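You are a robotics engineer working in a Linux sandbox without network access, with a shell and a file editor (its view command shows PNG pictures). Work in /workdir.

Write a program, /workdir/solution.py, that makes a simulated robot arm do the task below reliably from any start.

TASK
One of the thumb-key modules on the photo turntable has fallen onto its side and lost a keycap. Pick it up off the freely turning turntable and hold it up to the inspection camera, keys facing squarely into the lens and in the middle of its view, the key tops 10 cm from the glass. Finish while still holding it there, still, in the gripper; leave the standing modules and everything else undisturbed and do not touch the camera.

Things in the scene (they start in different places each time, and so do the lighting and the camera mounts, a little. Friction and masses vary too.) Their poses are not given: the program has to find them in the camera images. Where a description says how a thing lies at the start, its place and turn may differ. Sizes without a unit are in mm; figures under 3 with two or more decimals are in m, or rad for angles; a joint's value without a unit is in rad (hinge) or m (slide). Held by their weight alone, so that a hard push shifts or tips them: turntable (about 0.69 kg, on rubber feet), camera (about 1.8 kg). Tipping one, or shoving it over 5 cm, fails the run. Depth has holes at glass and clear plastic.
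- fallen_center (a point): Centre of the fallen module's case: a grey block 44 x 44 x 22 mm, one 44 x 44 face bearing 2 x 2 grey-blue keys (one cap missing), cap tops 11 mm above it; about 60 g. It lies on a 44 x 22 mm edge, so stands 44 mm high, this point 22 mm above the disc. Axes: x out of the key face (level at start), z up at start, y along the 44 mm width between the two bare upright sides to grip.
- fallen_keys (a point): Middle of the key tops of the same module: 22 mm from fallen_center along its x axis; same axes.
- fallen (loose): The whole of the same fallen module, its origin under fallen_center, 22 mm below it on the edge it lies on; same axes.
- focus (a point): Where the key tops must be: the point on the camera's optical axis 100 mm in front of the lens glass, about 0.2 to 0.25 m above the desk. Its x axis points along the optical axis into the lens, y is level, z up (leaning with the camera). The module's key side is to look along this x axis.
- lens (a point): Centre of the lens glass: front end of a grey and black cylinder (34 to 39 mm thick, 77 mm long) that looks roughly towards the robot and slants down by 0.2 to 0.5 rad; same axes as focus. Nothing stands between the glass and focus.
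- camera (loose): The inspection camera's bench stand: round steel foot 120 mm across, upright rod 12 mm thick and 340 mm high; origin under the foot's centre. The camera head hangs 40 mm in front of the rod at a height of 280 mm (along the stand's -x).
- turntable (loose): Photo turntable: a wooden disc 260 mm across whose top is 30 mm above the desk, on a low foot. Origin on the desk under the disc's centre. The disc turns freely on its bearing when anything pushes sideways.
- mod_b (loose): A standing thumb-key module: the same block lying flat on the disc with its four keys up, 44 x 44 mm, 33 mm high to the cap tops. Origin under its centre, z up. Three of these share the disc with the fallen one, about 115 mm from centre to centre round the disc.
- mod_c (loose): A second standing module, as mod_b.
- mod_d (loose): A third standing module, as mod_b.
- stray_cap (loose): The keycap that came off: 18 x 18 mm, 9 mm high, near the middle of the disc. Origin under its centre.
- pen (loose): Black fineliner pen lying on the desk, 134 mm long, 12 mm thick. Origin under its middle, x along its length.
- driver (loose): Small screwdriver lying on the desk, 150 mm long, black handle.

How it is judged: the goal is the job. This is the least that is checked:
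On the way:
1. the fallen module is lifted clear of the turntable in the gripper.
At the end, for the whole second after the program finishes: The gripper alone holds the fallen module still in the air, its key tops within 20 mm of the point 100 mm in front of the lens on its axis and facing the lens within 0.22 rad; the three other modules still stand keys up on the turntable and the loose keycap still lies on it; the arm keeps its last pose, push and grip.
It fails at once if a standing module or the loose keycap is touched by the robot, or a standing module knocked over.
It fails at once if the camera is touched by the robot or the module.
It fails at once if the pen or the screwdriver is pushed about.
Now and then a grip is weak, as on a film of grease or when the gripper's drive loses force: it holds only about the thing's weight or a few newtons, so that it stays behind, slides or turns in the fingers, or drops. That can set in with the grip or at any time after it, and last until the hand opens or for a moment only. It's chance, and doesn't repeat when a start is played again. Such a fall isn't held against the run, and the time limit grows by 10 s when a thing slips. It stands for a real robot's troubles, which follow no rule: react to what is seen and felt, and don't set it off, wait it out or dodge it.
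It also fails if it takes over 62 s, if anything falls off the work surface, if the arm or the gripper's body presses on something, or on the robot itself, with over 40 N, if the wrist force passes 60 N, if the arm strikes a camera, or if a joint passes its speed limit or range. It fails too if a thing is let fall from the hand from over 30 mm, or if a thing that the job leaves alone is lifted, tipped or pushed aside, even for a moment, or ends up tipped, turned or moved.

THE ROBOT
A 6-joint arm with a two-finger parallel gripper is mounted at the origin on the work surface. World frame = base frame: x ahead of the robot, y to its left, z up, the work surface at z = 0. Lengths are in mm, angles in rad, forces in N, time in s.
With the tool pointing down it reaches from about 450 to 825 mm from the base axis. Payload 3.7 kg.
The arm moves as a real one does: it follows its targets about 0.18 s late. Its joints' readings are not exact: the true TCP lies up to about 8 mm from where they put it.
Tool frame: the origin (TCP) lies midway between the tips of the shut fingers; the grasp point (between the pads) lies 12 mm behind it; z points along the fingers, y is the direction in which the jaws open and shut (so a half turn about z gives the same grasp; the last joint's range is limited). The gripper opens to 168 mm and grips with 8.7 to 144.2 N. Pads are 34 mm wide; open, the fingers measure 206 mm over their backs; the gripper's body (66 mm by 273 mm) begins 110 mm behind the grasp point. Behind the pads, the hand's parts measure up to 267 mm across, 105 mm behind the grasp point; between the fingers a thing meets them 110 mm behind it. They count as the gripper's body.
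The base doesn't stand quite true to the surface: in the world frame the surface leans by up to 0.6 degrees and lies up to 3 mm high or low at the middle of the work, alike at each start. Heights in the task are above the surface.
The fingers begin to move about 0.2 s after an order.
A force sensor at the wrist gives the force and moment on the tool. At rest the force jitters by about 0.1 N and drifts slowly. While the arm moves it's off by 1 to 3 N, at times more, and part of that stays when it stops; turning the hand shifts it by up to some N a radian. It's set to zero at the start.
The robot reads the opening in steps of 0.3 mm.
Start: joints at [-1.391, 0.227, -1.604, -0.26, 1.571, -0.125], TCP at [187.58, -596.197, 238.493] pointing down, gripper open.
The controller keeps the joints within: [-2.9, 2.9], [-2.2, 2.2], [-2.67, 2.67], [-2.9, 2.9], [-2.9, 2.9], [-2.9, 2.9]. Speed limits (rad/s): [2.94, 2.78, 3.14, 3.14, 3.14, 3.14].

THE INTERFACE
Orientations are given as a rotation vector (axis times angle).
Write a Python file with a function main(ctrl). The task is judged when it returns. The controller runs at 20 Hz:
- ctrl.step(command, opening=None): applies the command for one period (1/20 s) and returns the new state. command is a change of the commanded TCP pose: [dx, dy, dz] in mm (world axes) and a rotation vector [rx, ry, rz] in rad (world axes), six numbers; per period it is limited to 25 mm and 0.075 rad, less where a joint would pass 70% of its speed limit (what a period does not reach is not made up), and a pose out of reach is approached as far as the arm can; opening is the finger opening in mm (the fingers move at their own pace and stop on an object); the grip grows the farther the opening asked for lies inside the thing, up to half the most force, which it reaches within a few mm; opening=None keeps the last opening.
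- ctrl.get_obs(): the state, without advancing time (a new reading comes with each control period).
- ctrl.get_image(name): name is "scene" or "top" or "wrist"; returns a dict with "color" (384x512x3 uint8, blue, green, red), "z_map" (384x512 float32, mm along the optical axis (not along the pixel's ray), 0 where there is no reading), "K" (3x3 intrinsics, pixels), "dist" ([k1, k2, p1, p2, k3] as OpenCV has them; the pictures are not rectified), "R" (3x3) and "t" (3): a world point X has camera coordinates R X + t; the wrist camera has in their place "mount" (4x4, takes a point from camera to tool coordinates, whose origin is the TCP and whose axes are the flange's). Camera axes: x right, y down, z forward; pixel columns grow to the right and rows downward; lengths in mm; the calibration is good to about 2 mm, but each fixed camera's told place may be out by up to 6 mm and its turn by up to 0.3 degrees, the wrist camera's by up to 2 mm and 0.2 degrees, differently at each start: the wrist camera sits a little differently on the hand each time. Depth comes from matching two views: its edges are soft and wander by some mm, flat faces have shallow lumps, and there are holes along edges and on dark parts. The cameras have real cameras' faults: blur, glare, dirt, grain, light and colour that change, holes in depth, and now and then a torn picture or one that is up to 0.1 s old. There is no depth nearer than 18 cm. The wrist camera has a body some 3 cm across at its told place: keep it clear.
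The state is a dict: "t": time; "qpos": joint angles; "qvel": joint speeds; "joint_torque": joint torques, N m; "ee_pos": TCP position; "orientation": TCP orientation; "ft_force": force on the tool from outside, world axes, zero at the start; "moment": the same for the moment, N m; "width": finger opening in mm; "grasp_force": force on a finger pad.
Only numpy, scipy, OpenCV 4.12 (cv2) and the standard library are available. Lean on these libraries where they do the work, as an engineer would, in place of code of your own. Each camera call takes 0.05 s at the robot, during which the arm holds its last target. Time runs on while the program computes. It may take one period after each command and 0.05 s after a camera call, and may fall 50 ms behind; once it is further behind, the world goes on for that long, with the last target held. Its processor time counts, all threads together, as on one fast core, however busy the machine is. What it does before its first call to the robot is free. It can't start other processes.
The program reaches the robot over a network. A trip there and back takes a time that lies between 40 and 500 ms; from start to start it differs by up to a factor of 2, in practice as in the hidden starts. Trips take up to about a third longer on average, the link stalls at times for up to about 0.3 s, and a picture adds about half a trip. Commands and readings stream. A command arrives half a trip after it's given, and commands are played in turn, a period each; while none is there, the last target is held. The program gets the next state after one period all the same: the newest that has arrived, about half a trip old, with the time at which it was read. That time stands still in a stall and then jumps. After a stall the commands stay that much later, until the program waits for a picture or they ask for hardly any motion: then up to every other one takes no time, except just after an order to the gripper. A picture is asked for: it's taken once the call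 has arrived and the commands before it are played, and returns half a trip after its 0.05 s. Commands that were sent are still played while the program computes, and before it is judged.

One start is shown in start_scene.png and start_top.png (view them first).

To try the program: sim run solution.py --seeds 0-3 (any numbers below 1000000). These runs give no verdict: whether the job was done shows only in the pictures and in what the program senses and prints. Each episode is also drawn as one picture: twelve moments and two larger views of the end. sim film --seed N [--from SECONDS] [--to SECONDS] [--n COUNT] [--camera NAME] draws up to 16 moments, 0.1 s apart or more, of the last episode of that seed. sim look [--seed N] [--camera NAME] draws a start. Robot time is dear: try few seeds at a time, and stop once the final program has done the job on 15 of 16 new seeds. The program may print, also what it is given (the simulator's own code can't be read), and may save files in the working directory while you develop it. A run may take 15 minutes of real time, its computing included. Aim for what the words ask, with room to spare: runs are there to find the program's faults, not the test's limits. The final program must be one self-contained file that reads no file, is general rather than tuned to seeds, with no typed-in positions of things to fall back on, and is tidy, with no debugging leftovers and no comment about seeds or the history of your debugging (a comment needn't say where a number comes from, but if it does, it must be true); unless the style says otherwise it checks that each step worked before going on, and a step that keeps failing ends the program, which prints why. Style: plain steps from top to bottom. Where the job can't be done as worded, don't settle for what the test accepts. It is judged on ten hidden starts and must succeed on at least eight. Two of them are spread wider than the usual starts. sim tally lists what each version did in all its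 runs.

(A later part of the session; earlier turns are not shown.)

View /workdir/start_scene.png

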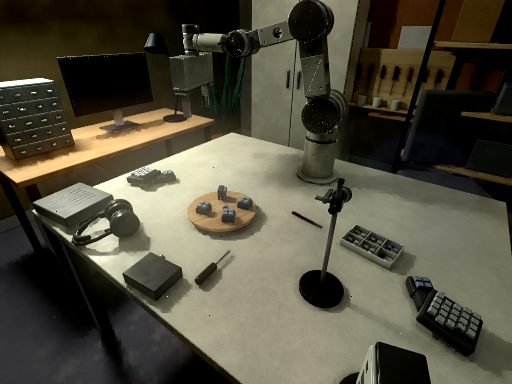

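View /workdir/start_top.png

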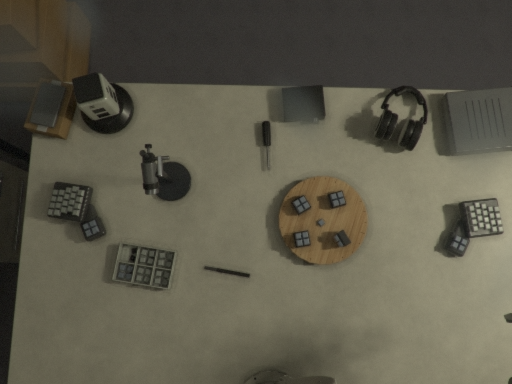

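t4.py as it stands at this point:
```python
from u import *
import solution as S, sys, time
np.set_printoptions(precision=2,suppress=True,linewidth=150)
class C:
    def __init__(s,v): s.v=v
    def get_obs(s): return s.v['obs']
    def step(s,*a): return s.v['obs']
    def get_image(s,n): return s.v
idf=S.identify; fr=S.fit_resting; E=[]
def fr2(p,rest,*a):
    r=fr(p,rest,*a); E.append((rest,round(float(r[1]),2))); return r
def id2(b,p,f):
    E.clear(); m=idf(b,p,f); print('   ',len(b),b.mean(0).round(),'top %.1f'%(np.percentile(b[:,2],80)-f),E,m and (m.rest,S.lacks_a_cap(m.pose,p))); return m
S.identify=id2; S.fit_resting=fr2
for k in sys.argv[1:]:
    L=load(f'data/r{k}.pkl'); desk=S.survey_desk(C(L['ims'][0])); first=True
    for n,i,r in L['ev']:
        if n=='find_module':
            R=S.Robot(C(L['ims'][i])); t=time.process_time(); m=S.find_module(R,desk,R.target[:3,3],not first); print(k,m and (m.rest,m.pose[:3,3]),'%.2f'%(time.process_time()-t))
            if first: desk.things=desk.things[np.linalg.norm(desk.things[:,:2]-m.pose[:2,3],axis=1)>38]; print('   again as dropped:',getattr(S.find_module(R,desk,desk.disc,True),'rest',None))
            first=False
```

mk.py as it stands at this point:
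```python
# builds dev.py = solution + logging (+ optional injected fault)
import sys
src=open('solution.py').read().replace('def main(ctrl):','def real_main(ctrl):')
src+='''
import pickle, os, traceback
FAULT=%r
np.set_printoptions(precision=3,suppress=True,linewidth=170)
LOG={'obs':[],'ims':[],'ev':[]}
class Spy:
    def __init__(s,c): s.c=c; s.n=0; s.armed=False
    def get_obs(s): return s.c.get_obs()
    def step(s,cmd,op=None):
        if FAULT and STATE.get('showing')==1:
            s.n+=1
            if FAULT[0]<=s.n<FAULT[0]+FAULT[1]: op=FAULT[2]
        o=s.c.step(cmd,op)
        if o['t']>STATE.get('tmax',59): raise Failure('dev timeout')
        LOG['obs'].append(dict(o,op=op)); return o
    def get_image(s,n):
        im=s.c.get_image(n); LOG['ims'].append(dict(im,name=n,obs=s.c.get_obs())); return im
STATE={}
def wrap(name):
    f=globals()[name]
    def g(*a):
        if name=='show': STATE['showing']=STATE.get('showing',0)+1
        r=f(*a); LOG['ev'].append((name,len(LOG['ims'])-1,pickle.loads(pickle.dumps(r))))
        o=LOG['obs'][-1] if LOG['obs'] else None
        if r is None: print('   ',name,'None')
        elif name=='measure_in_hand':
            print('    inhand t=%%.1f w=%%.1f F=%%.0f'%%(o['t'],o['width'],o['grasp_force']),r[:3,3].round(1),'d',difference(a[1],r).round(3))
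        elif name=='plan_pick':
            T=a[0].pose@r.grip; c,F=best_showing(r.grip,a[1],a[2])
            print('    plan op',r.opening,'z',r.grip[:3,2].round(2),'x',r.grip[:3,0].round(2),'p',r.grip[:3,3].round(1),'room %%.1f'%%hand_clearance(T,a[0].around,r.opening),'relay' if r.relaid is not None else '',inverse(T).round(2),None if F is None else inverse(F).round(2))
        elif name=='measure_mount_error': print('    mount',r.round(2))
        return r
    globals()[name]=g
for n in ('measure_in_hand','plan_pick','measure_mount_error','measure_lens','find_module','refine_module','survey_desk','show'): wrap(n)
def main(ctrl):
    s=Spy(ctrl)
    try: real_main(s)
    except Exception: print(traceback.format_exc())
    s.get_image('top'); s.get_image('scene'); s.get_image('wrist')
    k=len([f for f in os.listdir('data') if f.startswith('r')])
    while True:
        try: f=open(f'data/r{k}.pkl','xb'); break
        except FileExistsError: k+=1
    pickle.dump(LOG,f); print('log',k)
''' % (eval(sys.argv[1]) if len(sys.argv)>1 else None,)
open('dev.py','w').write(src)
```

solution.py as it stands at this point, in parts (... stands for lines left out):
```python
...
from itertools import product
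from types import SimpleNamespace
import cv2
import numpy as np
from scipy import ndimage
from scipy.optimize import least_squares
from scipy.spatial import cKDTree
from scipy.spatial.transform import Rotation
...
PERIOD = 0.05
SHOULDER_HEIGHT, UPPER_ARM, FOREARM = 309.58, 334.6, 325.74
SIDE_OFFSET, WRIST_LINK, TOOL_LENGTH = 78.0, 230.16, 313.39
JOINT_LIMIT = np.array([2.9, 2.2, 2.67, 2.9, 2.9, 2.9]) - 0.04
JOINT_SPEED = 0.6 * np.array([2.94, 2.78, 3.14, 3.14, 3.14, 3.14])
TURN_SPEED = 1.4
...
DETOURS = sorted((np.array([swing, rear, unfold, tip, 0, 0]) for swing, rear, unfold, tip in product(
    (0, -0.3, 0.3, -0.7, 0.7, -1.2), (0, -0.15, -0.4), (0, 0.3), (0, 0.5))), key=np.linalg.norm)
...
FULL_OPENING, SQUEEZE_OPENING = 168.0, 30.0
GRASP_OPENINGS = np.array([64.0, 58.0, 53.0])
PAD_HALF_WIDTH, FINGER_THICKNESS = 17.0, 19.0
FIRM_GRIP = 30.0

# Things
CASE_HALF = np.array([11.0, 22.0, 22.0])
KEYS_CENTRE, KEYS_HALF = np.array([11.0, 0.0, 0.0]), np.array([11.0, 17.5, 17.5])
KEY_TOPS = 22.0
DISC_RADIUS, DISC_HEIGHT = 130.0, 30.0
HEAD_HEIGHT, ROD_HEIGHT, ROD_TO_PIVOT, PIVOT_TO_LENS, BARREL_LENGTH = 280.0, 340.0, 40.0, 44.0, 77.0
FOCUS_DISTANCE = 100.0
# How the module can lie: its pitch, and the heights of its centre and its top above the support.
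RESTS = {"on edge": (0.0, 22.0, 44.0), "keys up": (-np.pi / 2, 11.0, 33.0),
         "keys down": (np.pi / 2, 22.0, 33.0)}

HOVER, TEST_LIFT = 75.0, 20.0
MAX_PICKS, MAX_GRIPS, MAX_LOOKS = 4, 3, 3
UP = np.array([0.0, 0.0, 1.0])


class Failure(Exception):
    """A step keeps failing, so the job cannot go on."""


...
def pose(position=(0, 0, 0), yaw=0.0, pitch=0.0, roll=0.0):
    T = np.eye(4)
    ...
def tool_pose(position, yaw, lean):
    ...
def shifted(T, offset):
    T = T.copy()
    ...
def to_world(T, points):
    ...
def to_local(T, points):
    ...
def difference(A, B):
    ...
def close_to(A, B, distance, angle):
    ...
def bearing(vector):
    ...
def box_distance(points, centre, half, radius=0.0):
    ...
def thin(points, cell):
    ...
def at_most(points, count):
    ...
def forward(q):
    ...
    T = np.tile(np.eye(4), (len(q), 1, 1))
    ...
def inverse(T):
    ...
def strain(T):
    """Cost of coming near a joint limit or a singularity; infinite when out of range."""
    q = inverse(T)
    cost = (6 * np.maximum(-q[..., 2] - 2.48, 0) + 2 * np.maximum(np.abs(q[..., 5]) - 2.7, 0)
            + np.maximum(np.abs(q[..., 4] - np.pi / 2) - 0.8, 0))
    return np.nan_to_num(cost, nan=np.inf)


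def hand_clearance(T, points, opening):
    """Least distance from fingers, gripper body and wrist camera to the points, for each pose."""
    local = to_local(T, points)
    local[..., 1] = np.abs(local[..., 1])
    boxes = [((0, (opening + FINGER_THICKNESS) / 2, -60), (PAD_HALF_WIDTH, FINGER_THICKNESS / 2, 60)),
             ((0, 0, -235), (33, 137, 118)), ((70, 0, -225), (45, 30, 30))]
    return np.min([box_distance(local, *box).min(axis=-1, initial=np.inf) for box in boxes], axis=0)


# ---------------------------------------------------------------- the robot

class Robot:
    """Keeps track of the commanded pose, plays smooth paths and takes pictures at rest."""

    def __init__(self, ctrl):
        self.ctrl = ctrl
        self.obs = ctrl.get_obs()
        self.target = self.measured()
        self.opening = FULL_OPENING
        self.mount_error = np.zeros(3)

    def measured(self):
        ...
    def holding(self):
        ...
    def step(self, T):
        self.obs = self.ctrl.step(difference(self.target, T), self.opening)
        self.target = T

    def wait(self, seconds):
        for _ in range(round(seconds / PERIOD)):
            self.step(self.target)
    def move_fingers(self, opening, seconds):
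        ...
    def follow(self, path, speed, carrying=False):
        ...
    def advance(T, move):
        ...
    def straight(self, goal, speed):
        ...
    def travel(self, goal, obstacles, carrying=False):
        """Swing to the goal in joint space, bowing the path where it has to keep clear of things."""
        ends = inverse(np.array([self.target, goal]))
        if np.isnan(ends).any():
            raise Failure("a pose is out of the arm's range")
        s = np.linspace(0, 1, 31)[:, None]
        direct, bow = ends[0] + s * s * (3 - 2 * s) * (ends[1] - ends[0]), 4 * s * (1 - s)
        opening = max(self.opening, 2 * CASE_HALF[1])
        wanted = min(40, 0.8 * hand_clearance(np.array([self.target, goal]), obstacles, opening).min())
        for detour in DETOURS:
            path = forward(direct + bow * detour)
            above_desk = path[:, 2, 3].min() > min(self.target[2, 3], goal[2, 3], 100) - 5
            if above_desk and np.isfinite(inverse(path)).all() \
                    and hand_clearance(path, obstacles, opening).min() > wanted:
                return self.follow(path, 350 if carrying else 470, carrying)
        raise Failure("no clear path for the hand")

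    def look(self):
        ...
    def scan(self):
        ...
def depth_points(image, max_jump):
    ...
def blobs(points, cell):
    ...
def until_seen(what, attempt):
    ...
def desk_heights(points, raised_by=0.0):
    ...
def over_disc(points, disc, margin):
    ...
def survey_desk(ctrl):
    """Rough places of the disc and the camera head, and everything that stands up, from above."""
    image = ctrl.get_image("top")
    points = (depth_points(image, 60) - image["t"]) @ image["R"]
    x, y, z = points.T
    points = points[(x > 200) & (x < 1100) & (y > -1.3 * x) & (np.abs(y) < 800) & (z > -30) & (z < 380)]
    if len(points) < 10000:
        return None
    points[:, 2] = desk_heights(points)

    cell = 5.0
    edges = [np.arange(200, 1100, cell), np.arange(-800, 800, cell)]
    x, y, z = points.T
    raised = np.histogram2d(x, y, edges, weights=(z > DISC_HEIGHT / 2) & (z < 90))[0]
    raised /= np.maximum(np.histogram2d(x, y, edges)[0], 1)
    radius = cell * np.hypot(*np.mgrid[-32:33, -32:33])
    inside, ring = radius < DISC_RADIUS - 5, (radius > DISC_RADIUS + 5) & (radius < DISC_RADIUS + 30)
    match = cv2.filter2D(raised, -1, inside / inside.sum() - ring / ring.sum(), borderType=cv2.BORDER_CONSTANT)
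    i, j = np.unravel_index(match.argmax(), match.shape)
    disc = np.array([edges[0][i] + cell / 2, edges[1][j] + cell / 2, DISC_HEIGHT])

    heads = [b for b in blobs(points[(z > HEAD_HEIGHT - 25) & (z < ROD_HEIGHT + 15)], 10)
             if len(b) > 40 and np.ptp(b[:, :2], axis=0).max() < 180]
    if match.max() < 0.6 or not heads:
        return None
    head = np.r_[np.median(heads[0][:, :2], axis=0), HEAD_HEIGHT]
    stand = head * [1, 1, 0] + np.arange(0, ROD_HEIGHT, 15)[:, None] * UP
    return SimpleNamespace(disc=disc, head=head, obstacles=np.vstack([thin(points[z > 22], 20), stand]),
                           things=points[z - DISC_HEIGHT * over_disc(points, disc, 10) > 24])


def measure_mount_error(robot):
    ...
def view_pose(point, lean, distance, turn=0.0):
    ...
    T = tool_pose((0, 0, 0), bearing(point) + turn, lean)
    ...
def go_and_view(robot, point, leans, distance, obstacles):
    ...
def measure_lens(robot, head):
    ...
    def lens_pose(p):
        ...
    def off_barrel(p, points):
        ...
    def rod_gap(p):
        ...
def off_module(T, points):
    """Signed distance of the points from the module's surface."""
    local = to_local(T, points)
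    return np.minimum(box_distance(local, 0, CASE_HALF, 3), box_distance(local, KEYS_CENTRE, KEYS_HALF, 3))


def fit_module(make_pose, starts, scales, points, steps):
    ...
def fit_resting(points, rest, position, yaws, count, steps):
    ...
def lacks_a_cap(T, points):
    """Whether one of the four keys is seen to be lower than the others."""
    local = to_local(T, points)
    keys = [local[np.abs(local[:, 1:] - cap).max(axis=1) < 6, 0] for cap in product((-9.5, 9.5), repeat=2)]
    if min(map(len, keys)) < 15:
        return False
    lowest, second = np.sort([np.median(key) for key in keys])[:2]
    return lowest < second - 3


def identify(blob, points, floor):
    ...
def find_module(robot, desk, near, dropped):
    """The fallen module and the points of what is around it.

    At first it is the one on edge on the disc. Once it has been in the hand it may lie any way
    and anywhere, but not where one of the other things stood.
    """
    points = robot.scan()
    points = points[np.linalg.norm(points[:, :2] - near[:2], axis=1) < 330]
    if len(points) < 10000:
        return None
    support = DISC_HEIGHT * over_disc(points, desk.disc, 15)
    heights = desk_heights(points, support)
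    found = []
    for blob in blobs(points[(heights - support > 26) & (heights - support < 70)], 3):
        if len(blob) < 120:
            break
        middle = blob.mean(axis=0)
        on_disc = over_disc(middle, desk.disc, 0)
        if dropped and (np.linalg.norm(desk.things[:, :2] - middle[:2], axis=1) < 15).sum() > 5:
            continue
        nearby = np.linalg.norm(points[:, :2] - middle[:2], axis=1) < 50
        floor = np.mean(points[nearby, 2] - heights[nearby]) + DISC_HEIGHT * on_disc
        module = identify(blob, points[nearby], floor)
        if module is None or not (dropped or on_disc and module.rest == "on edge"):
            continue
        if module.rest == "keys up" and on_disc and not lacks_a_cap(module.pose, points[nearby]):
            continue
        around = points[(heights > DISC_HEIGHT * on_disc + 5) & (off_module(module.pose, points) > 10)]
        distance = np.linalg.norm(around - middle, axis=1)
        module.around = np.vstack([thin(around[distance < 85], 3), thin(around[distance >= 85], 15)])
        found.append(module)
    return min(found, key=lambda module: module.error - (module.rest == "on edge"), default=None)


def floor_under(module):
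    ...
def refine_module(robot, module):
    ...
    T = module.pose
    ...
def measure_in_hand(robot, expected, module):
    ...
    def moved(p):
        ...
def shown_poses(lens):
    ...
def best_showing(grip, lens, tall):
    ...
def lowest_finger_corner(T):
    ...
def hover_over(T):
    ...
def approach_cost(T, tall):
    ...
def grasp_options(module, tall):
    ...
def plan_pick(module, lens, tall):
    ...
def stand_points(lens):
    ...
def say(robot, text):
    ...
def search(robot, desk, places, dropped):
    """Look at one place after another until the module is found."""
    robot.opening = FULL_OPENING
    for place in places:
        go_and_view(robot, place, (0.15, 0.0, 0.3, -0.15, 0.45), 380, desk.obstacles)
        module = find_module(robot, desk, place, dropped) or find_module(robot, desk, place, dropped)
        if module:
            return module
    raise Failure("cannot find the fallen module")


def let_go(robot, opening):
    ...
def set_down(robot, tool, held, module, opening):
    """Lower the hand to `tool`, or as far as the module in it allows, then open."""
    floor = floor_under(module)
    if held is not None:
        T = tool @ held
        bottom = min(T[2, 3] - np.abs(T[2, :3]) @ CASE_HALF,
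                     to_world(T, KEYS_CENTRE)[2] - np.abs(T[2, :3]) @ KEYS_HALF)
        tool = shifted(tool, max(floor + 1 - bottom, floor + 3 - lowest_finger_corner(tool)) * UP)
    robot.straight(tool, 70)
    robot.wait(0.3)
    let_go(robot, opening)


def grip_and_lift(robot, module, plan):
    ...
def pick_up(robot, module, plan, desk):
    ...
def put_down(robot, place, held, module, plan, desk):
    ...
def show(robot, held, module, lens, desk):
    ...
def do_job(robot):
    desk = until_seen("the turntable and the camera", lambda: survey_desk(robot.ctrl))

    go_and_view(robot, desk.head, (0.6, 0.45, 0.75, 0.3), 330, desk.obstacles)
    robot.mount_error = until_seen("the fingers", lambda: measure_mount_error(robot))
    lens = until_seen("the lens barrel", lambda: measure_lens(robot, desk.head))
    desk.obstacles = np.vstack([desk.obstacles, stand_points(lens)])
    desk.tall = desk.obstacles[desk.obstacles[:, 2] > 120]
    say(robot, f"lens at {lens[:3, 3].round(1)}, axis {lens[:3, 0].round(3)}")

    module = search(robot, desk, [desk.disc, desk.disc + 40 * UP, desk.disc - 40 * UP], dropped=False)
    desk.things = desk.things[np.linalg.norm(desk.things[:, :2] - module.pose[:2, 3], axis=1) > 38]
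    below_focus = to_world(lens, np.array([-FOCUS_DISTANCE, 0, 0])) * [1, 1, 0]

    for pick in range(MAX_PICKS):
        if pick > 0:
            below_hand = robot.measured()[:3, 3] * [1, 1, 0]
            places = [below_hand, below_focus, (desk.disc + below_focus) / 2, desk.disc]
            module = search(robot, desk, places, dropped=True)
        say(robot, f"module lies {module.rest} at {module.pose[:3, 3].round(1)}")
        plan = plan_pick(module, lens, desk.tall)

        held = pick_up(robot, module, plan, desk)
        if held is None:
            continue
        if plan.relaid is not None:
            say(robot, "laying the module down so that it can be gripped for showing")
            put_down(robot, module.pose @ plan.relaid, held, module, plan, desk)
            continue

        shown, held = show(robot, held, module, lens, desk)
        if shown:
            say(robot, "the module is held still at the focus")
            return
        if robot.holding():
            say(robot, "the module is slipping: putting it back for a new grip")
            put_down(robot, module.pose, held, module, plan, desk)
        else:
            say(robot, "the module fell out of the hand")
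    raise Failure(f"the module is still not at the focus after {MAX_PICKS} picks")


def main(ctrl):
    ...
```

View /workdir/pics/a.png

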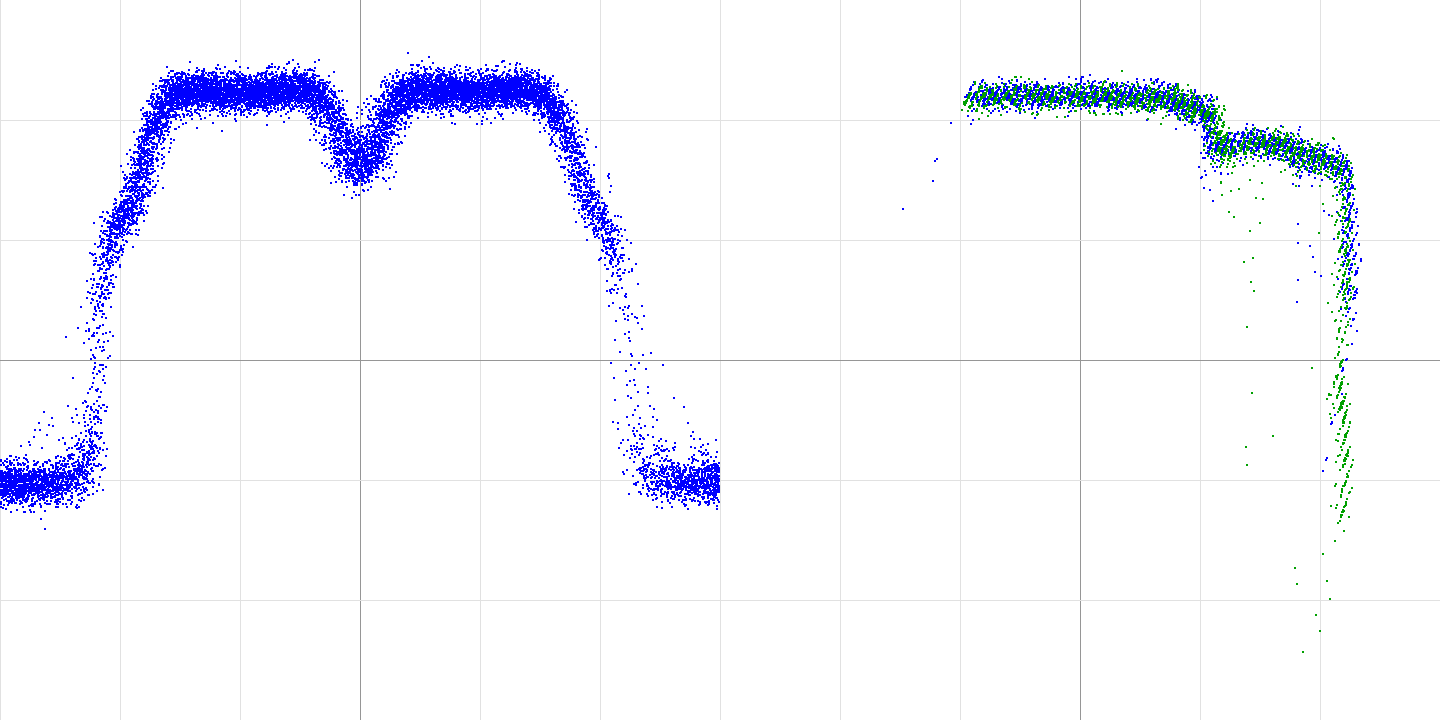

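```bash
cd /workdir; python3 - <<'E'
s=open('solution.py').read()
def rep(a,b):
    global s
    assert s.count(a)==1,(s.count(a),a); s=s.replace(a,b)
rep('''    """Signed distance of the points from the module's surface."""
    local = to_local(T, points)
    return np.minimum(box_distance(local, 0, CASE_HALF, 3), box_distance(local, KEYS_CENTRE, KEYS_HALF, 3))''',
'''    """Signed distance of the points from the module's surface, lenient where a cap may be missing."""
    local = to_local(T, points)
    local[:, 1:] = np.abs(local[:, 1:])
    caps = np.maximum(box_distance(local, CAP_CENTRE, CAP_HALF, 3.5), -1.5)
    return np.minimum(box_distance(local, 0, CASE_HALF, 3), caps)''')
rep("KEYS_CENTRE, KEYS_HALF = np.array([11.0, 0.0, 0.0]), np.array([11.0, 17.5, 17.5])","CAP_CENTRE, CAP_HALF = np.array([15.0, 9.5, 9.5]), np.array([7.0, 8.3, 8.3])")
rep("""        T = tool @ held
        bottom = min(T[2, 3] - np.abs(T[2, :3]) @ CASE_HALF,
                     to_world(T, KEYS_CENTRE)[2] - np.abs(T[2, :3]) @ KEYS_HALF)
""","""        corners = np.array([(x, y * half, z * half) for y, z in product((-1, 1), repeat=2)
                            for x, half in ((-CASE_HALF[0], CASE_HALF[1]), (CASE_HALF[0], CASE_HALF[1]),
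                                            (KEY_TOPS, CAP_CENTRE[1] + CAP_HALF[1]))])
        bottom = to_world(tool @ held, corners)[:, 2].min()
""")
rep("""    keys = [local[np.abs(local[:, 1:] - cap).max(axis=1) < 6, 0] for cap in product((-9.5, 9.5), repeat=2)]""",
"""    keys = [local[np.abs(local[:, 1:] - CAP_CENTRE[1:] * signs).max(axis=1) < 6, 0]
            for signs in product((-1, 1), repeat=2)]""")
open('solution.py','w').write(s)
E
OMP_NUM_THREADS=1 python3 t4.py 1 5 6;  python3 mk.py "(22,8,52)"; sim run dev.py --seeds 8-9
```

```text
    1700 [ 546. -200.   67.] top 44.3 [('on edge', 0.67), ('keys up', 1.23), ('keys down', 1.21)] ('on edge', False)
    1535 [ 500. -274.   55.] top 32.8 [('keys up', 0.66), ('keys down', 1.59)] ('keys up', np.False_)
    1391 [ 422. -226.   56.] top 33.0 [('keys up', 0.69), ('keys down', 1.63)] ('keys up', np.False_)
    1375 [ 444. -107.   56.] top 33.0 [('keys up', 0.64), ('keys down', 1.58)] ('keys up', np.False_)
1 ('on edge', array([ 549.82, -203.85,   46.36])) 0.22
    1700 [ 546. -200.   67.] top 44.3 [('on edge', 0.67), ('keys up', 1.23), ('keys down', 1.21)] ('on edge', False)
   again as dropped: on edge
    1300 [ 548. -199.   67.] top 44.4 [('on edge', 0.69), ('keys up', 1.07), ('keys down', 1.18)] ('on edge', False)
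1 ('on edge', array([ 551.09, -201.02,   46.61])) 0.13
    1582 [599. -83.  50.] top 33.4 [('keys up', 0.64), ('keys down', 1.64)] ('keys up', np.False_)
    1526 [598.  17.  50.] top 33.3 [('keys up', 0.72), ('keys down', 1.76)] ('keys up', np.False_)
    1464 [472.  16.  62.] top 44.9 [('on edge', 0.5), ('keys up', 1.29), ('keys down', 1.17)] ('on edge', np.False_)
    1417 [469. -84.  51.] top 33.5 [('keys up', 0.68), ('keys down', 1.49)] ('keys up', np.False_)
5 ('on edge', array([472.56,  15.26,  42.4 ])) 0.21
    1464 [472.  16.  62.] top 44.9 [('on edge', 0.5), ('keys up', 1.29), ('keys down', 1.17)] ('on edge', np.False_)
   again as dropped: on edge
    1654 [ 610. -117.   66.] top 44.3 [('on edge', 0.62), ('keys up', 1.18), ('keys down', 1.15)] ('on edge', False)
    1468 [ 579. -232.   54.] top 33.1 [('keys up', 0.7), ('keys down', 1.69)] ('keys up', np.False_)
    1365 [ 461. -182.   54.] top 32.8 [('keys up', 0.67), ('keys down', 1.62)] ('keys up', np.False_)
    1346 [498. -96.  55.] top 32.9 [('keys up', 0.67), ('keys down', 1.55)] ('keys up', np.False_)
6 ('on edge', array([ 606.41, -114.57,   45.2 ])) 0.20
    1654 [ 610. -117.   66.] top 44.3 [('on edge', 0.62), ('keys up', 1.18), ('keys down', 1.15)] ('on edge', False)
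   again as dropped: on edge
    2274 [394. 395.  24.] top 35.8 [('keys up', 1.64), ('keys down', 0.91)] ('keys down', np.False_)
6 ('keys down', array([392.63, 396.21,  13.89])) 0.09
seed 8: ran (45.91 s, 1.02 s of it while the program computed)
  peaks (forces smoothed over 0.04 s; joint_speed as a share of its limit): {'wrist_N': 5.45, 'joint_speed': 0.5}
  printed:
        mount [-0.87 -0.47  0.  ]
      5.2 s  lens at [586.4 265.5 252.6], axis [0.919 0.152 0.363]
      7.9 s  module lies on edge at [579.8 -88.2  45.7]
        plan op 64.0 z [ 0. -0. -1.] x [ 1.  0. -0.] p [ 0.  0. -8.] room 27.5  [-0.28  0.47 -2.01 -0.91  1.57  1.5 ] [ 0.38 -0.06 -2.42 -1.16  1.49  0.2 ]
        inhand t=14.1 w=43.9 F=57 [ 0.9  0.  -7.8] d [ 0.947  0.     0.191 -0.     0.01   0.016]
        inhand t=15.6 w=43.6 F=72 [ 0.9  0.  -7.8] d [-0.009  0.    -0.022 -0.    -0.001 -0.008]
        inhand t=19.3 w=30.1 F=0 [  3.4   0.  -20.5] d [  2.451   0.    -12.684  -0.     -0.003  -0.108]
     19.9 s  the module fell out of the hand
        find_module None
        find_module None
     23.8 s  module lies on edge at [631.3  57.9  12.8]
        plan op 64.0 z [ 0. -0. -1.] x [1. 0. 0.] p [ 0.  0. -8.] room 56.8  [-0.03  0.64 -1.84 -0.92  1.57  1.22] [ 0.38 -0.06 -2.42 -1.16  1.49  0.2 ]
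        refine_module None
        refine_module None
     28.4 s  the module is not where it was seen
     31.1 s  module lies on edge at [638.1  51.1  14.3]
        plan op 64.0 z [ 0. -0. -1.] x [1. 0. 0.] p [ 0.  0. -8.] room 49.6  [-0.04  0.65 -1.82 -0.9   1.57 -0.42] [ 0.38 -0.06 -2.42 -1.16  1.49  0.2 ]
        inhand t=36.1 w=44.8 F=0 [-0.3  0.  -7.5] d [-0.267  0.     0.46   0.    -0.005  0.003]
        inhand t=37.6 w=43.6 F=72 [-0.3  0.  -7.6] d [ 0.003  0.    -0.047 -0.    -0.003 -0.004]
        inhand t=42.1 w=43.6 F=72 [-0.2  0.  -7.7] d [ 0.021  0.    -0.077 -0.    -0.003 -0.009]
     42.7 s  the module is held still at the focus
    log 8
seed 9: ran (41.68 s, 0.55 s of it while the program computed)
  peaks (forces smoothed over 0.04 s; joint_speed as a share of its limit): {'wrist_N': 3.19, 'joint_speed': 0.58}
  printed:
        mount [0.11 0.98 0.  ]
      5.8 s  lens at [631.1 326.8 255.3], axis [ 0.953 -0.053  0.299]
      8.8 s  module lies on edge at [ 536.5 -199.8   46.5]
        plan op 64.0 z [ 0. -0. -1.] x [1. 0. 0.] p [ 0.  0. -2.] room 9.1  [-0.49  0.42 -2.06 -0.91  1.57 -1.78] [ 0.53  0.13 -2.04 -0.85  1.4   0.57]
        inhand t=15.3 w=50.0 F=0 [-0.6  0.  -2.2] d [-0.624  0.    -0.179 -0.     0.015  0.   ]
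        inhand t=17.0 w=43.6 F=72 [-0.5  0.  -2.2] d [ 0.11   0.     0.004 -0.     0.002  0.009]
        inhand t=21.1 w=30.1 F=0 [  3.2   0.  -15.2] d [  3.721   0.    -12.976  -0.     -0.001  -0.105]
     21.9 s  the module fell out of the hand
     23.8 s  module lies keys down at [654.9 124.5  11.9]
        plan op 64.0 z [ 0.66 -0.    0.75] x [-0.75 -0.    0.66] p [ 4.7  0.  12. ] room 40.7  [-0.26  0.81 -1.62 -0.51  2.36 -2.04] [ 0.76  0.87 -2.22 -2.37  0.9  -2.64]
        inhand t=30.0 w=51.6 F=0 [ -5.4   0.  -12.3] d [-1.05   0.    -0.171 -0.     0.003  0.   ]
        inhand t=31.8 w=43.6 F=72 [ -5.4   0.  -12.3] d [-0.005  0.     0.04   0.    -0.002  0.003]
        inhand t=37.0 w=43.6 F=72 [ -5.2   0.  -12.3] d [ 0.201  0.     0.018  0.     0.001 -0.001]
     37.7 s  the module is held still at the focus
    log 7
seed 8 drawn, picture: /workdir/pics/film_13_8.png
seed 9 drawn, picture: /workdir/pics/film_13_9.png
2 run
```

```bash
cd /workdir; python3 ov.py 8 7; OMP_NUM_THREADS=1 python3 t4.py 8 7
```

View /workdir/pics/a.png

View /workdir/pics/film_13_9.png

```text
    1680 [578. -94.  65.] top 44.6 [('on edge', 0.6), ('keys up', 1.14), ('keys down', 1.29)] ('on edge', False)
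    1583 [ 607. -179.   54.] top 33.0 [('keys up', 0.69), ('keys down', 1.59)] ('keys up', np.False_)
    1474 [ 452. -213.   55.] top 33.1 [('keys up', 0.64), ('keys down', 1.57)] ('keys up', np.False_)
    1358 [ 479. -104.   55.] top 33.1 [('keys up', 0.65), ('keys down', 1.48)] ('keys up', np.False_)
8 ('on edge', array([579.12, -87.5 ,  45.62])) 0.19
    1680 [578. -94.  65.] top 44.6 [('on edge', 0.6), ('keys up', 1.14), ('keys down', 1.29)] ('on edge', False)
   again as dropped: on edge
    376 [631.  70.  25.] top 40.3 [] None
8 None 0.04
    396 [631.  70.  25.] top 40.9 [] None
8 None 0.04
    635 [633.  69.  29.] top 43.3 [('on edge', 1.01), ('keys up', 1.92), ('keys down', 1.08)] ('on edge', np.False_)
8 ('on edge', array([630.35,  57.89,  12.69])) 0.11
    1328 [641.  55.  35.] top 44.3 [('on edge', 0.7), ('keys up', 1.09), ('keys down', 1.19)] ('on edge', False)
8 ('on edge', array([637.24,  51.46,  14.2 ])) 0.11
    1544 [ 642. -175.   55.] top 33.1 [('keys up', 0.73), ('keys down', 1.58)] ('keys up', np.False_)
    1536 [ 643. -301.   55.] top 33.1 [('keys up', 0.68), ('keys down', 1.68)] ('keys up', np.False_)
    1441 [ 540. -197.   67.] top 44.3 [('on edge', 0.65), ('keys up', 1.12), ('keys down', 1.26)] ('on edge', False)
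    1430 [ 514. -272.   55.] top 32.9 [('keys up', 0.68), ('keys down', 1.7)] ('keys up', np.False_)
7 ('on edge', array([ 536.21, -200.77,   46.51])) 0.21
    1441 [ 540. -197.   67.] top 44.3 [('on edge', 0.65), ('keys up', 1.12), ('keys down', 1.26)] ('on edge', False)
   again as dropped: on edge
    678 [645. 139.  22.] top 33.2 [('keys up', 1.5), ('keys down', 0.56)] ('keys down', False)
7 ('keys down', array([655.5 , 123.71,  11.91])) 0.09
```

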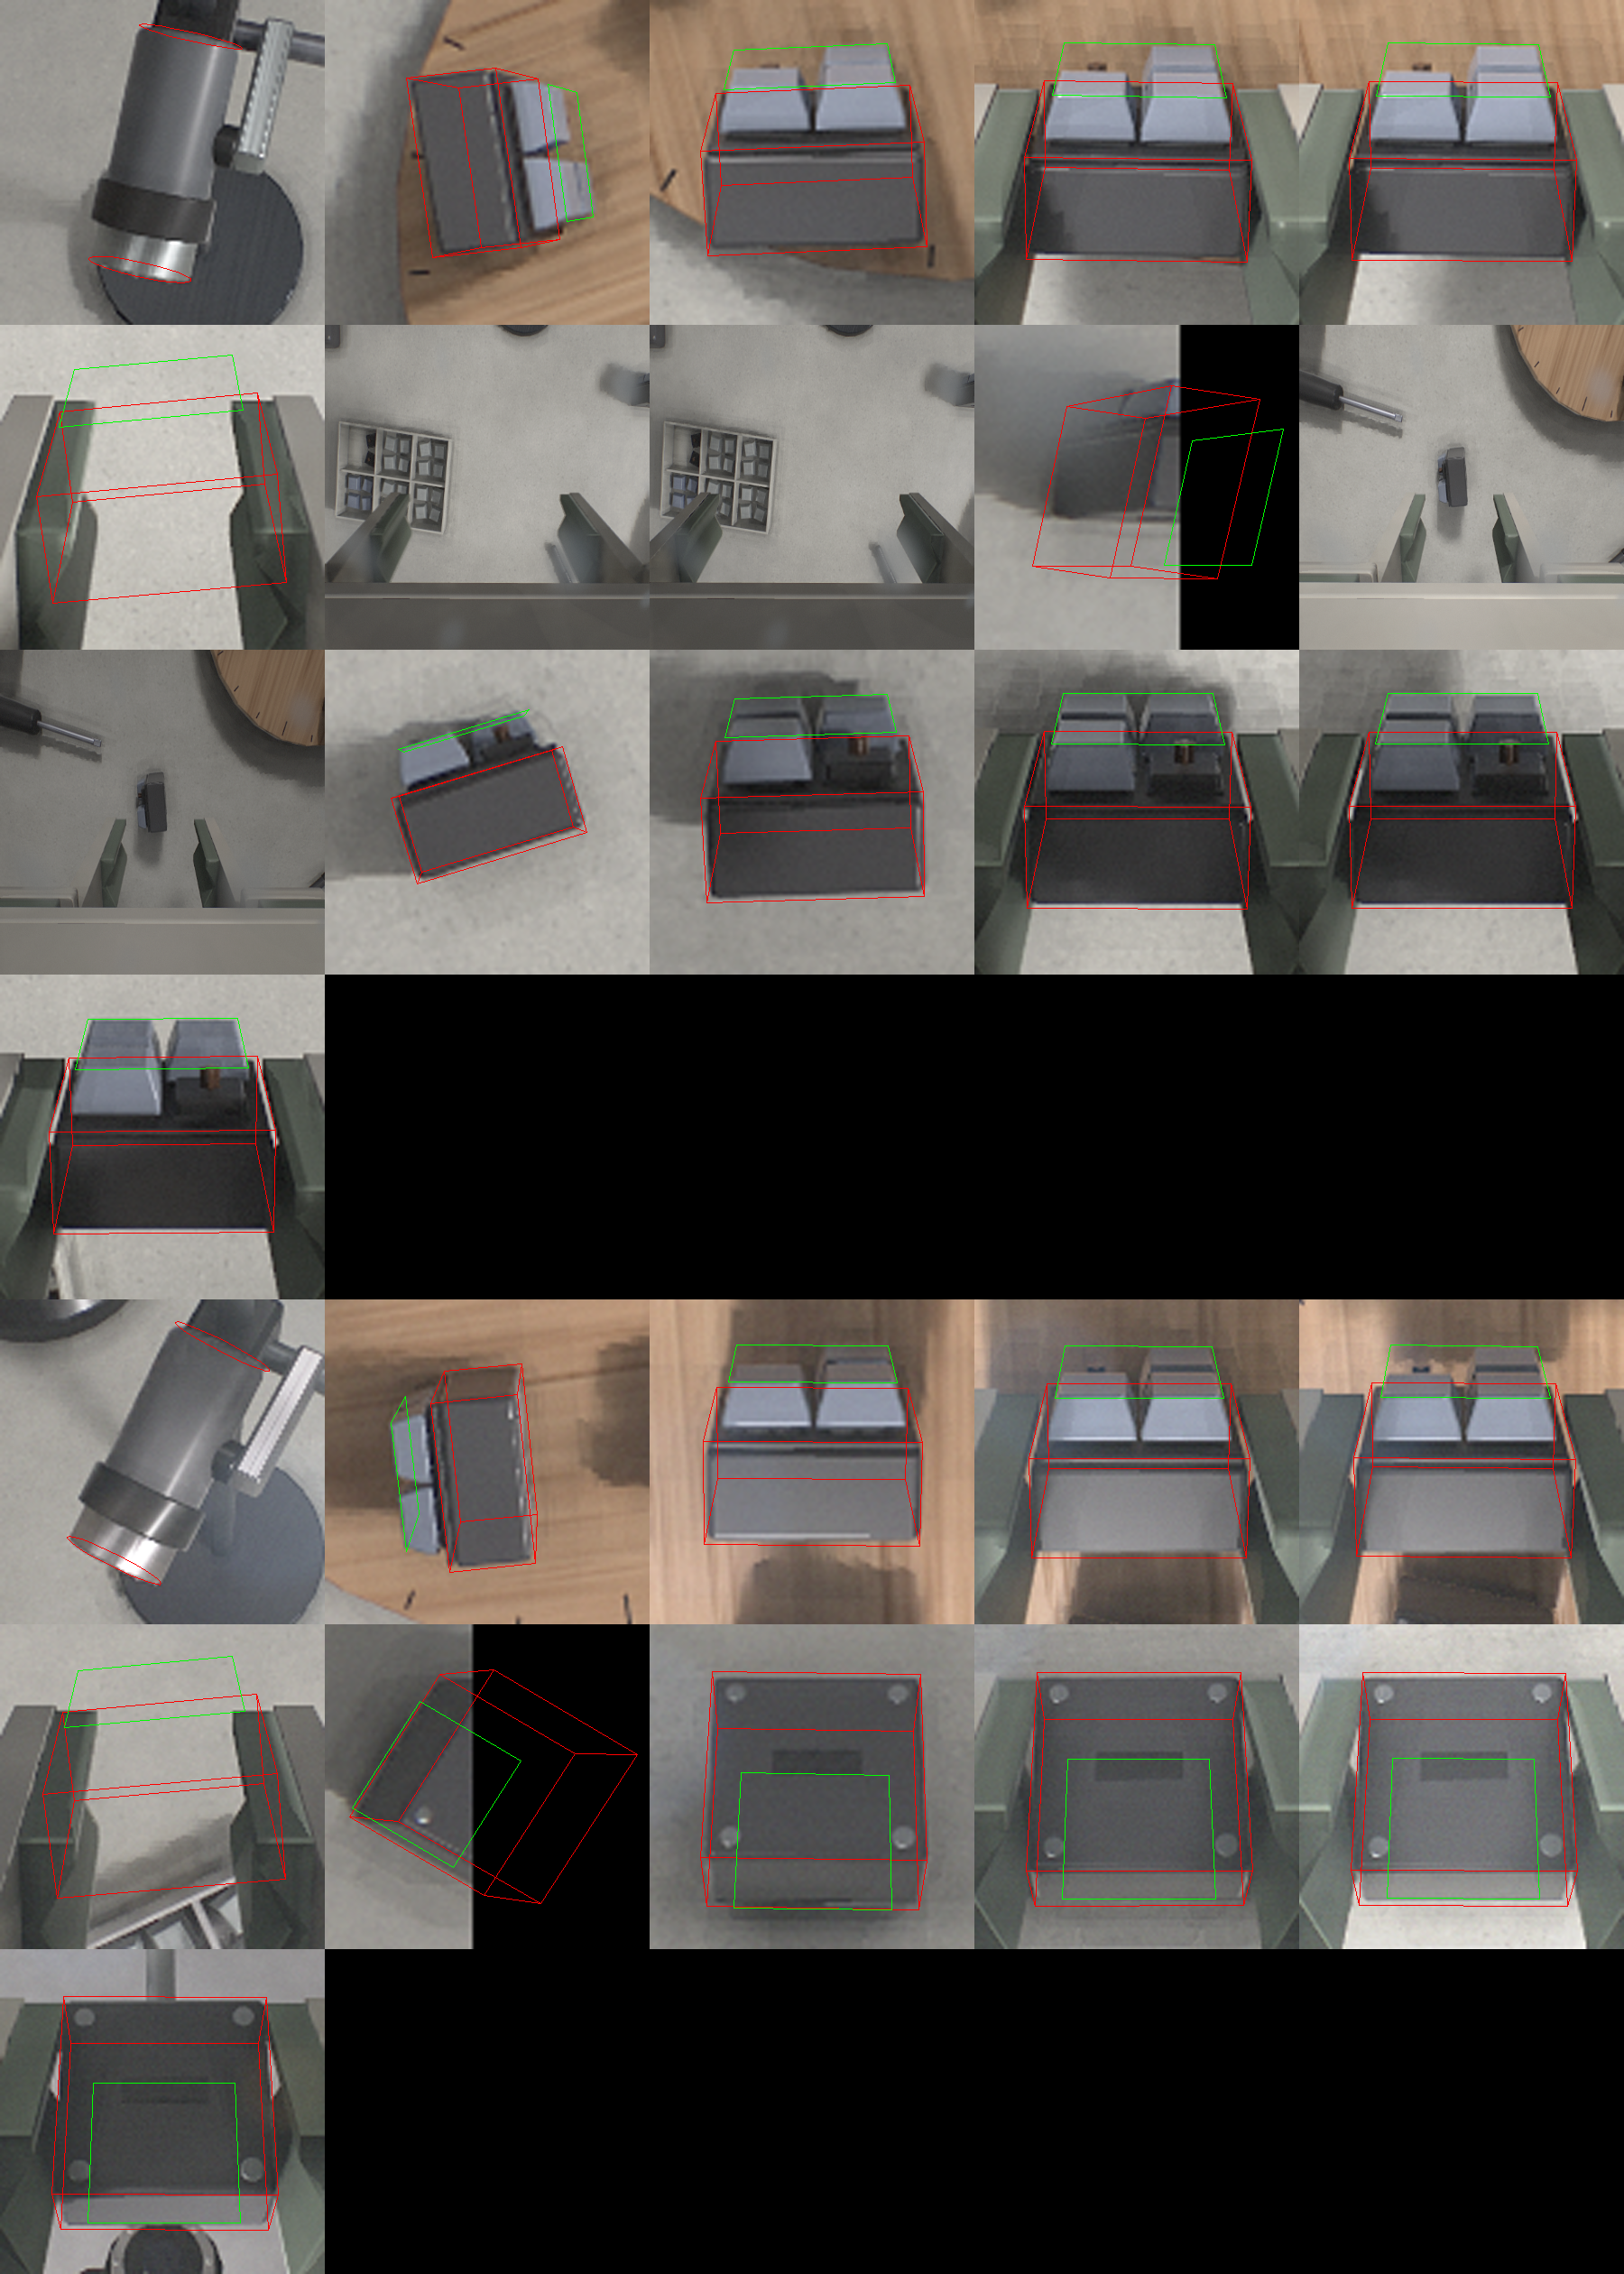

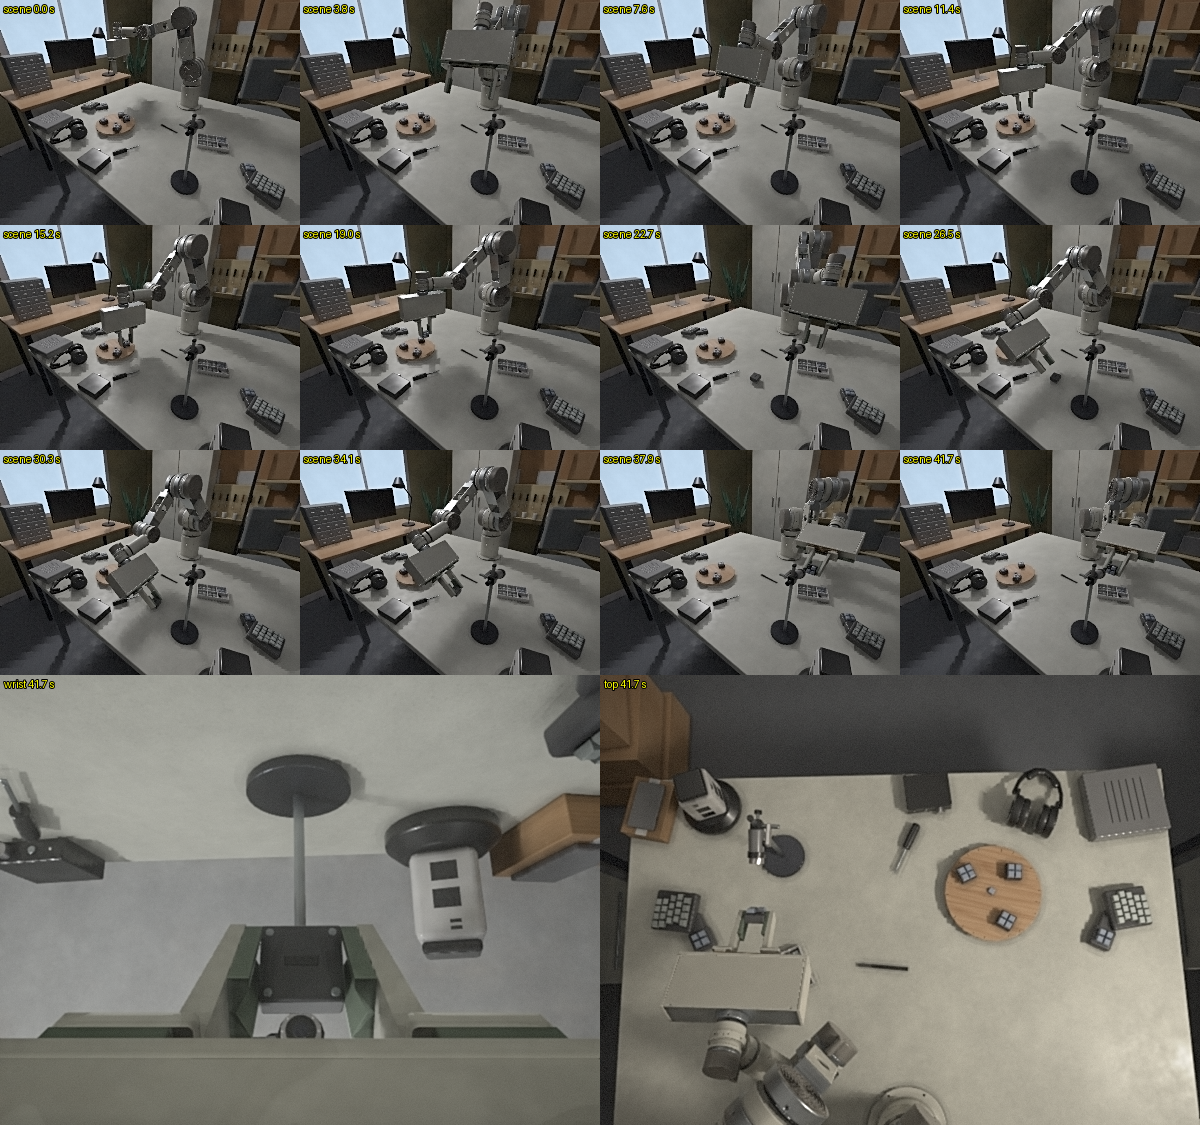

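```bash
cd /workdir; python3 - <<'E'
s=open('solution.py').read()
def rep(a,b):
    global s
    assert s.count(a)==1,(s.count(a),a); s=s.replace(a,b)
def between(a,b,new):
    global s
    i=s.index(a); j=s.index(b,i); s=s[:i]+new+s[j:]
between("def hand_clearance","# ---------------------------------------------------------------- the robot",'''def hand_clearance(T, points, opening, carrying=False):
    """Least distance from fingers, gripper body, wrist camera and load to the points, for each pose."""
    local = to_local(T, points)
    local[..., 1] = np.abs(local[..., 1])
    boxes = [((0, (opening + FINGER_THICKNESS) / 2, -60), (PAD_HALF_WIDTH, FINGER_THICKNESS / 2, 60)),
             ((0, 0, -235), (33, 137, 118)), ((70, 0, -225), (45, 30, 30))]
    if carrying:
        boxes.append(((0, 0, -8), (28, 22, 30)))
    return np.min([box_distance(local, *box).min(axis=-1, initial=np.inf) for box in boxes], axis=0)


''')
between("        opening = max(self.opening, 2 * CASE_HALF[1])",'        raise Failure("no clear path','''
        def clearances(path):
            """Least room over the low things and beside the tall ones."""
            opening, tall = max(self.opening, 2 * CASE_HALF[1]), obstacles[:, 2] > TALL
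            return np.array([hand_clearance(path, obstacles[part], opening, carrying).min()
                             for part in (~tall, tall)])

        wanted = np.minimum(40, 0.8 * clearances(np.array([self.target, goal])))
        lowest = min(self.target[2, 3], goal[2, 3], 100) - 5
        for detour in DETOURS:
            path = forward(direct + bow * detour)
            if path[:, 2, 3].min() > lowest and np.isfinite(inverse(path)).all() and (clearances(path) > wanted).all():
                return self.follow(path, 350 if carrying else 470, carrying)
''')
rep("desk.obstacles[:, 2] > 120","desk.obstacles[:, 2] > TALL")
rep("HOVER, TEST_LIFT = 75.0, 20.0\n","HOVER, TEST_LIFT = 75.0, 20.0\nTALL = 120.0  # things above this height are passed at the side, not overhead\n")
rep("        self.mount_error = np.zeros(3)\n","        self.mount_error = np.zeros(3)\n        self.last_grip = None  # where the fingers last pressed on something\n")
rep("""        self.target = T

""","""        self.target = T
        if self.obs["grasp_force"] > 1:
            self.last_grip = self.obs["ee_pos"]

""")
rep('''    """The fallen module and the points of what is around it.
''','''    """The fallen module with the points of what is around it, and places that need a closer look.
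''')
rep("""    if len(points) < 10000:
        return None
    support""","""    if len(points) < 10000:
        return None, []
    support""")
rep("    found = []\n    for blob","    found, leads = [], []\n    for blob")
rep("""        nearby = np.linalg.norm(points[:, :2] - middle[:2], axis=1) < 50
""","""        if dropped and np.linalg.norm(middle[:2] - near[:2]) > 100:
            leads.append(middle * [1, 1, 0])
            continue
        nearby = np.linalg.norm(points[:, :2] - middle[:2], axis=1) < 50
""")
rep('''(module.rest == "on edge"), default=None)''','''(module.rest == "on edge"), default=None), leads''')
between("    for place in places:\n        go_and_view",'    raise Failure("cannot find','''    visited = []
    while places and len(visited) < MAX_VIEWS:
        place, *places = places
        visited.append(place)
        go_and_view(robot, place, (0.15, 0.0, 0.3, -0.15, 0.45), 380, desk.obstacles)
        for _ in range(2):
            module, leads = find_module(robot, desk, place, dropped)
            if module:
                return module
            leads = [lead for lead in leads if np.linalg.norm(lead - visited, axis=1).min() > 80]
            if leads:
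                places.insert(0, leads[0])
                break
''')
rep("MAX_PICKS, MAX_GRIPS, MAX_LOOKS = 4, 3, 3","MAX_PICKS, MAX_GRIPS, MAX_VIEWS, MAX_LOOKS = 4, 3, 7, 3")
rep("""            below_hand = robot.measured()[:3, 3] * [1, 1, 0]
            places = [below_hand, below_focus, (desk.disc + below_focus) / 2, desk.disc]
""","""            last_known = module.pose[:3, 3] if robot.last_grip is None else robot.last_grip
            places = [last_known * [1, 1, 0], (desk.disc + below_focus) / 2, below_focus, desk.disc]
""")
rep("""        plan = plan_pick(module, lens, desk.tall)
""","""        plan = plan_pick(module, lens, desk.tall)
        robot.last_grip = None
""")
open('solution.py','w').write(s)
m=open('mk.py').read()
m=m.replace("LOG['ev'].append((name,len(LOG['ims'])-1,pickle.loads(pickle.dumps(r))))","LOG['ev'].append((name,len(LOG['ims'])-1,pickle.loads(pickle.dumps(r[0] if name=='find_module' else r))))")
m=m.replace("o=LOG['obs'][-1] if LOG['obs'] else None","o=getattr(a[0],'obs',None)\n        if name=='find_module' and r[0] is None: print('    no module, leads',r[1])")
open('mk.py','w').write(m)
E
sed -i 's/width=44)/width=44,grasp_force=0)/' mc.py; export OMP_NUM_THREADS=1; python3 mc.py "on edge" > m1 & python3 mc.py "on edge" d > m2 & python3 mc.py "keys up" d >m3 & python3 mc.py "keys down" d >m4; wait; grep -v lean m1 m2 m3 m4
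python3 mk.py "(25,1,48)"; sim run dev.py --seeds 2-2; python3 mk.py "(29,8,52)"; sim run dev.py --seeds 11-12
```

```text
m1:0.0573622840000001 14.3
m2:planno reachable grasp with room for the fingers (module lies on edge) 1
m2:showno clear path for the hand 3
m2:0.05493726199999993 14.85
m3:hovera straight move leaves the arm's range 1
m3:hoverno clear path for the hand 3
m3:planno reachable grasp with room for the fingers (module lies keys up) 4
m3:relay 8
m3:showno clear path for the hand 2
m3:0.03133279499999908 15.65
m4:hovera straight move leaves the arm's range 1
m4:hoverno clear path for the hand 3
m4:planno reachable grasp with room for the fingers (module lies keys down) 4
m4:relay 93
m4:showno clear path for the hand 19
m4:0.041657202999999754 15.3
seed 2: ran (47.21 s, 0.57 s of it while the program computed)
  peaks (forces smoothed over 0.04 s; joint_speed as a share of its limit): {'wrist_N': 6.64, 'joint_speed': 0.46}
  printed:
        mount [-1.69  0.47  0.  ]
      5.5 s  lens at [578.9 208.8 259.1], axis [ 0.967 -0.045  0.249]
      8.2 s  module lies on edge at [ 507.7 -350.5   46.9]
        plan op 64.0 z [ 0.15 -0.   -0.99] x [0.99 0.   0.15] p [ 1.2  0.  -7.9] room 8.3  [-0.81  0.52 -1.93 -0.88  1.72 -1.57] [ 0.38 -0.19 -2.47 -1.08  1.41  0.39]
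        inhand t=15.3 w=43.6 F=72 [-0.2  0.  -7.5] d [-0.214  0.     0.527  0.     0.016 -0.01 ]
        inhand t=17.1 w=43.6 F=72 [-1.3  0.  -3. ] d [-1.093  0.     4.454  0.    -0.058  0.008]
     17.1 s  the module did not come up firmly with the hand
        inhand t=24.9 w=43.6 F=72 [ 0.3  0.  -8. ] d [ 0.311  0.     0.016 -0.     0.017  0.007]
        inhand t=26.6 w=43.6 F=72 [ 0.4  0.  -7.9] d [ 0.066  0.     0.046  0.     0.002 -0.009]
     29.4 s  the module fell out of the hand
     31.6 s  module lies on edge at [529.3 -29.8  16.2]
        plan op 64.0 z [ 0. -0. -1.] x [1. 0. 0.] p [ 0. -0. -8.] room 79.4  [-0.2   0.45 -2.22 -1.09  1.57  0.9 ] [ 0.34 -0.21 -2.31 -0.77  1.48  0.37]
        inhand t=38.0 w=43.6 F=72 [ 0.7 -0.  -7.8] d [ 0.731  0.     0.152  0.    -0.013  0.003]
        inhand t=39.8 w=43.6 F=72 [ 0.8 -0.  -7.8] d [ 0.065  0.    -0.001  0.     0.001 -0.005]
        inhand t=43.5 w=43.6 F=72 [ 0.8 -0.  -7.9] d [ 0.018  0.    -0.036  0.     0.008 -0.003]
     43.5 s  the module is held still at the focus
    log 9
seed 2 drawn, picture: /workdir/pics/film_14_2.png
1 run
seed 11: ran (34.75 s, 0.61 s of it while the program computed)
  peaks (forces smoothed over 0.04 s; joint_speed as a share of its limit): {'wrist_N': 4.22, 'joint_speed': 0.49}
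  printed:
        mount [-2.35  0.77  0.  ]
      4.7 s  lens at [589.6 255.4 253.6], axis [ 0.943 -0.025  0.331]
      7.1 s  module lies on edge at [604.7 -79.   43.7]
        plan op 64.0 z [-0. -0. -1.] x [ 1. -0.  0.] p [ 0. -0. -8.] room 27.8  [-0.26  0.52 -1.93 -0.88  1.57  2.19] [ 0.44 -0.06 -2.33 -1.01  1.42  0.44]
        inhand t=14.2 w=43.6 F=72 [ 0.3 -0.  -8. ] d [ 0.253  0.    -0.006 -0.     0.016  0.002]
        inhand t=15.6 w=43.6 F=72 [ 0.2 -0.  -8. ] d [-0.007  0.     0.033 -0.    -0.001 -0.003]
     18.7 s  the module fell out of the hand
     20.5 s  module lies on edge at [615.3  38.7  12.7]
        plan op 58.0 z [ 0. -0. -1.] x [1. 0. 0.] p [ 0. -0.  4.] room 8.5  [-0.06  0.58 -1.91 -0.92  1.57  1.08] [ 0.44 -0.1  -2.32 -0.96  1.42  0.45]
        inhand t=26.3 w=43.6 F=72 [ 0.6 -0.   4.1] d [ 0.64   0.     0.089  0.     0.004 -0.013]
        inhand t=27.7 w=43.6 F=72 [ 0.5 -0.   4. ] d [-0.174  0.    -0.09  -0.     0.003  0.002]
        inhand t=32.0 w=43.6 F=72 [ 0.6 -0.   3.9] d [ 0.145  0.    -0.084  0.    -0.007  0.005]
     32.0 s  the module is held still at the focus
    log 10
seed 12: ran (39.85 s, 0.78 s of it while the program computed)
  peaks (forces smoothed over 0.04 s; joint_speed as a share of its limit): {'wrist_N': 4.35, 'joint_speed': 0.52}
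  printed:
        mount [ 0.51 -0.26  0.  ]
      5.2 s  lens at [605.4 170.1 258.7], axis [0.854 0.45  0.26 ]
      7.8 s  module lies on edge at [ 518.5 -335.4   46.7]
        plan op 64.0 z [-0. -0. -1.] x [ 1.  0. -0.] p [ 0.  0. -8.] room 20.3  [-0.7   0.53 -1.9  -0.86  1.57 -2.19] [ 0.   -0.22 -2.33 -0.77  1.69 -0.47]
        inhand t=15.1 w=43.6 F=72 [-0.1  0.  -7.7] d [-0.135  0.     0.267 -0.     0.006  0.018]
        inhand t=16.7 w=43.6 F=72 [-0.2  0.  -7.8] d [-0.029  0.    -0.026  0.     0.006 -0.017]
        inhand t=20.3 w=30.1 F=0 [  3.3   0.  -20.5] d [  3.495   0.    -12.729  -0.     -0.     -0.1  ]
     20.3 s  the module fell out of the hand
        no module, leads [array([604.419, 110.896,   0.   ])]
     23.6 s  module lies on edge at [610.7 110.4  15.4]
        plan op 64.0 z [ 0.56 -0.   -0.83] x [ 0.83 -0.    0.56] p [ 1.1 -0.  -1.7] room 12.6  [-0.13  0.81 -1.26 -0.01  1.92 -2.57] [-0.54 -0.16 -2.43 -0.37  2.69 -1.08]
        inhand t=31.2 w=43.6 F=72 [-1.5 -0.  -2.6] d [-1.548  0.    -0.612 -0.     0.011  0.023]
        inhand t=32.9 w=43.6 F=72 [-1.5 -0.  -2.6] d [ 0.085  0.     0.058 -0.    -0.006 -0.01 ]
        inhand t=36.5 w=43.6 F=72 [-1.4 -0.  -2.6] d [ 0.064  0.    -0.057  0.    -0.001  0.007]
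     36.5 s  the module is held still at the focus
    log 11
seed 11 drawn, picture: /workdir/pics/film_16_11.png
seed 12 drawn, picture: /workdir/pics/film_16_12.png
2 run
```

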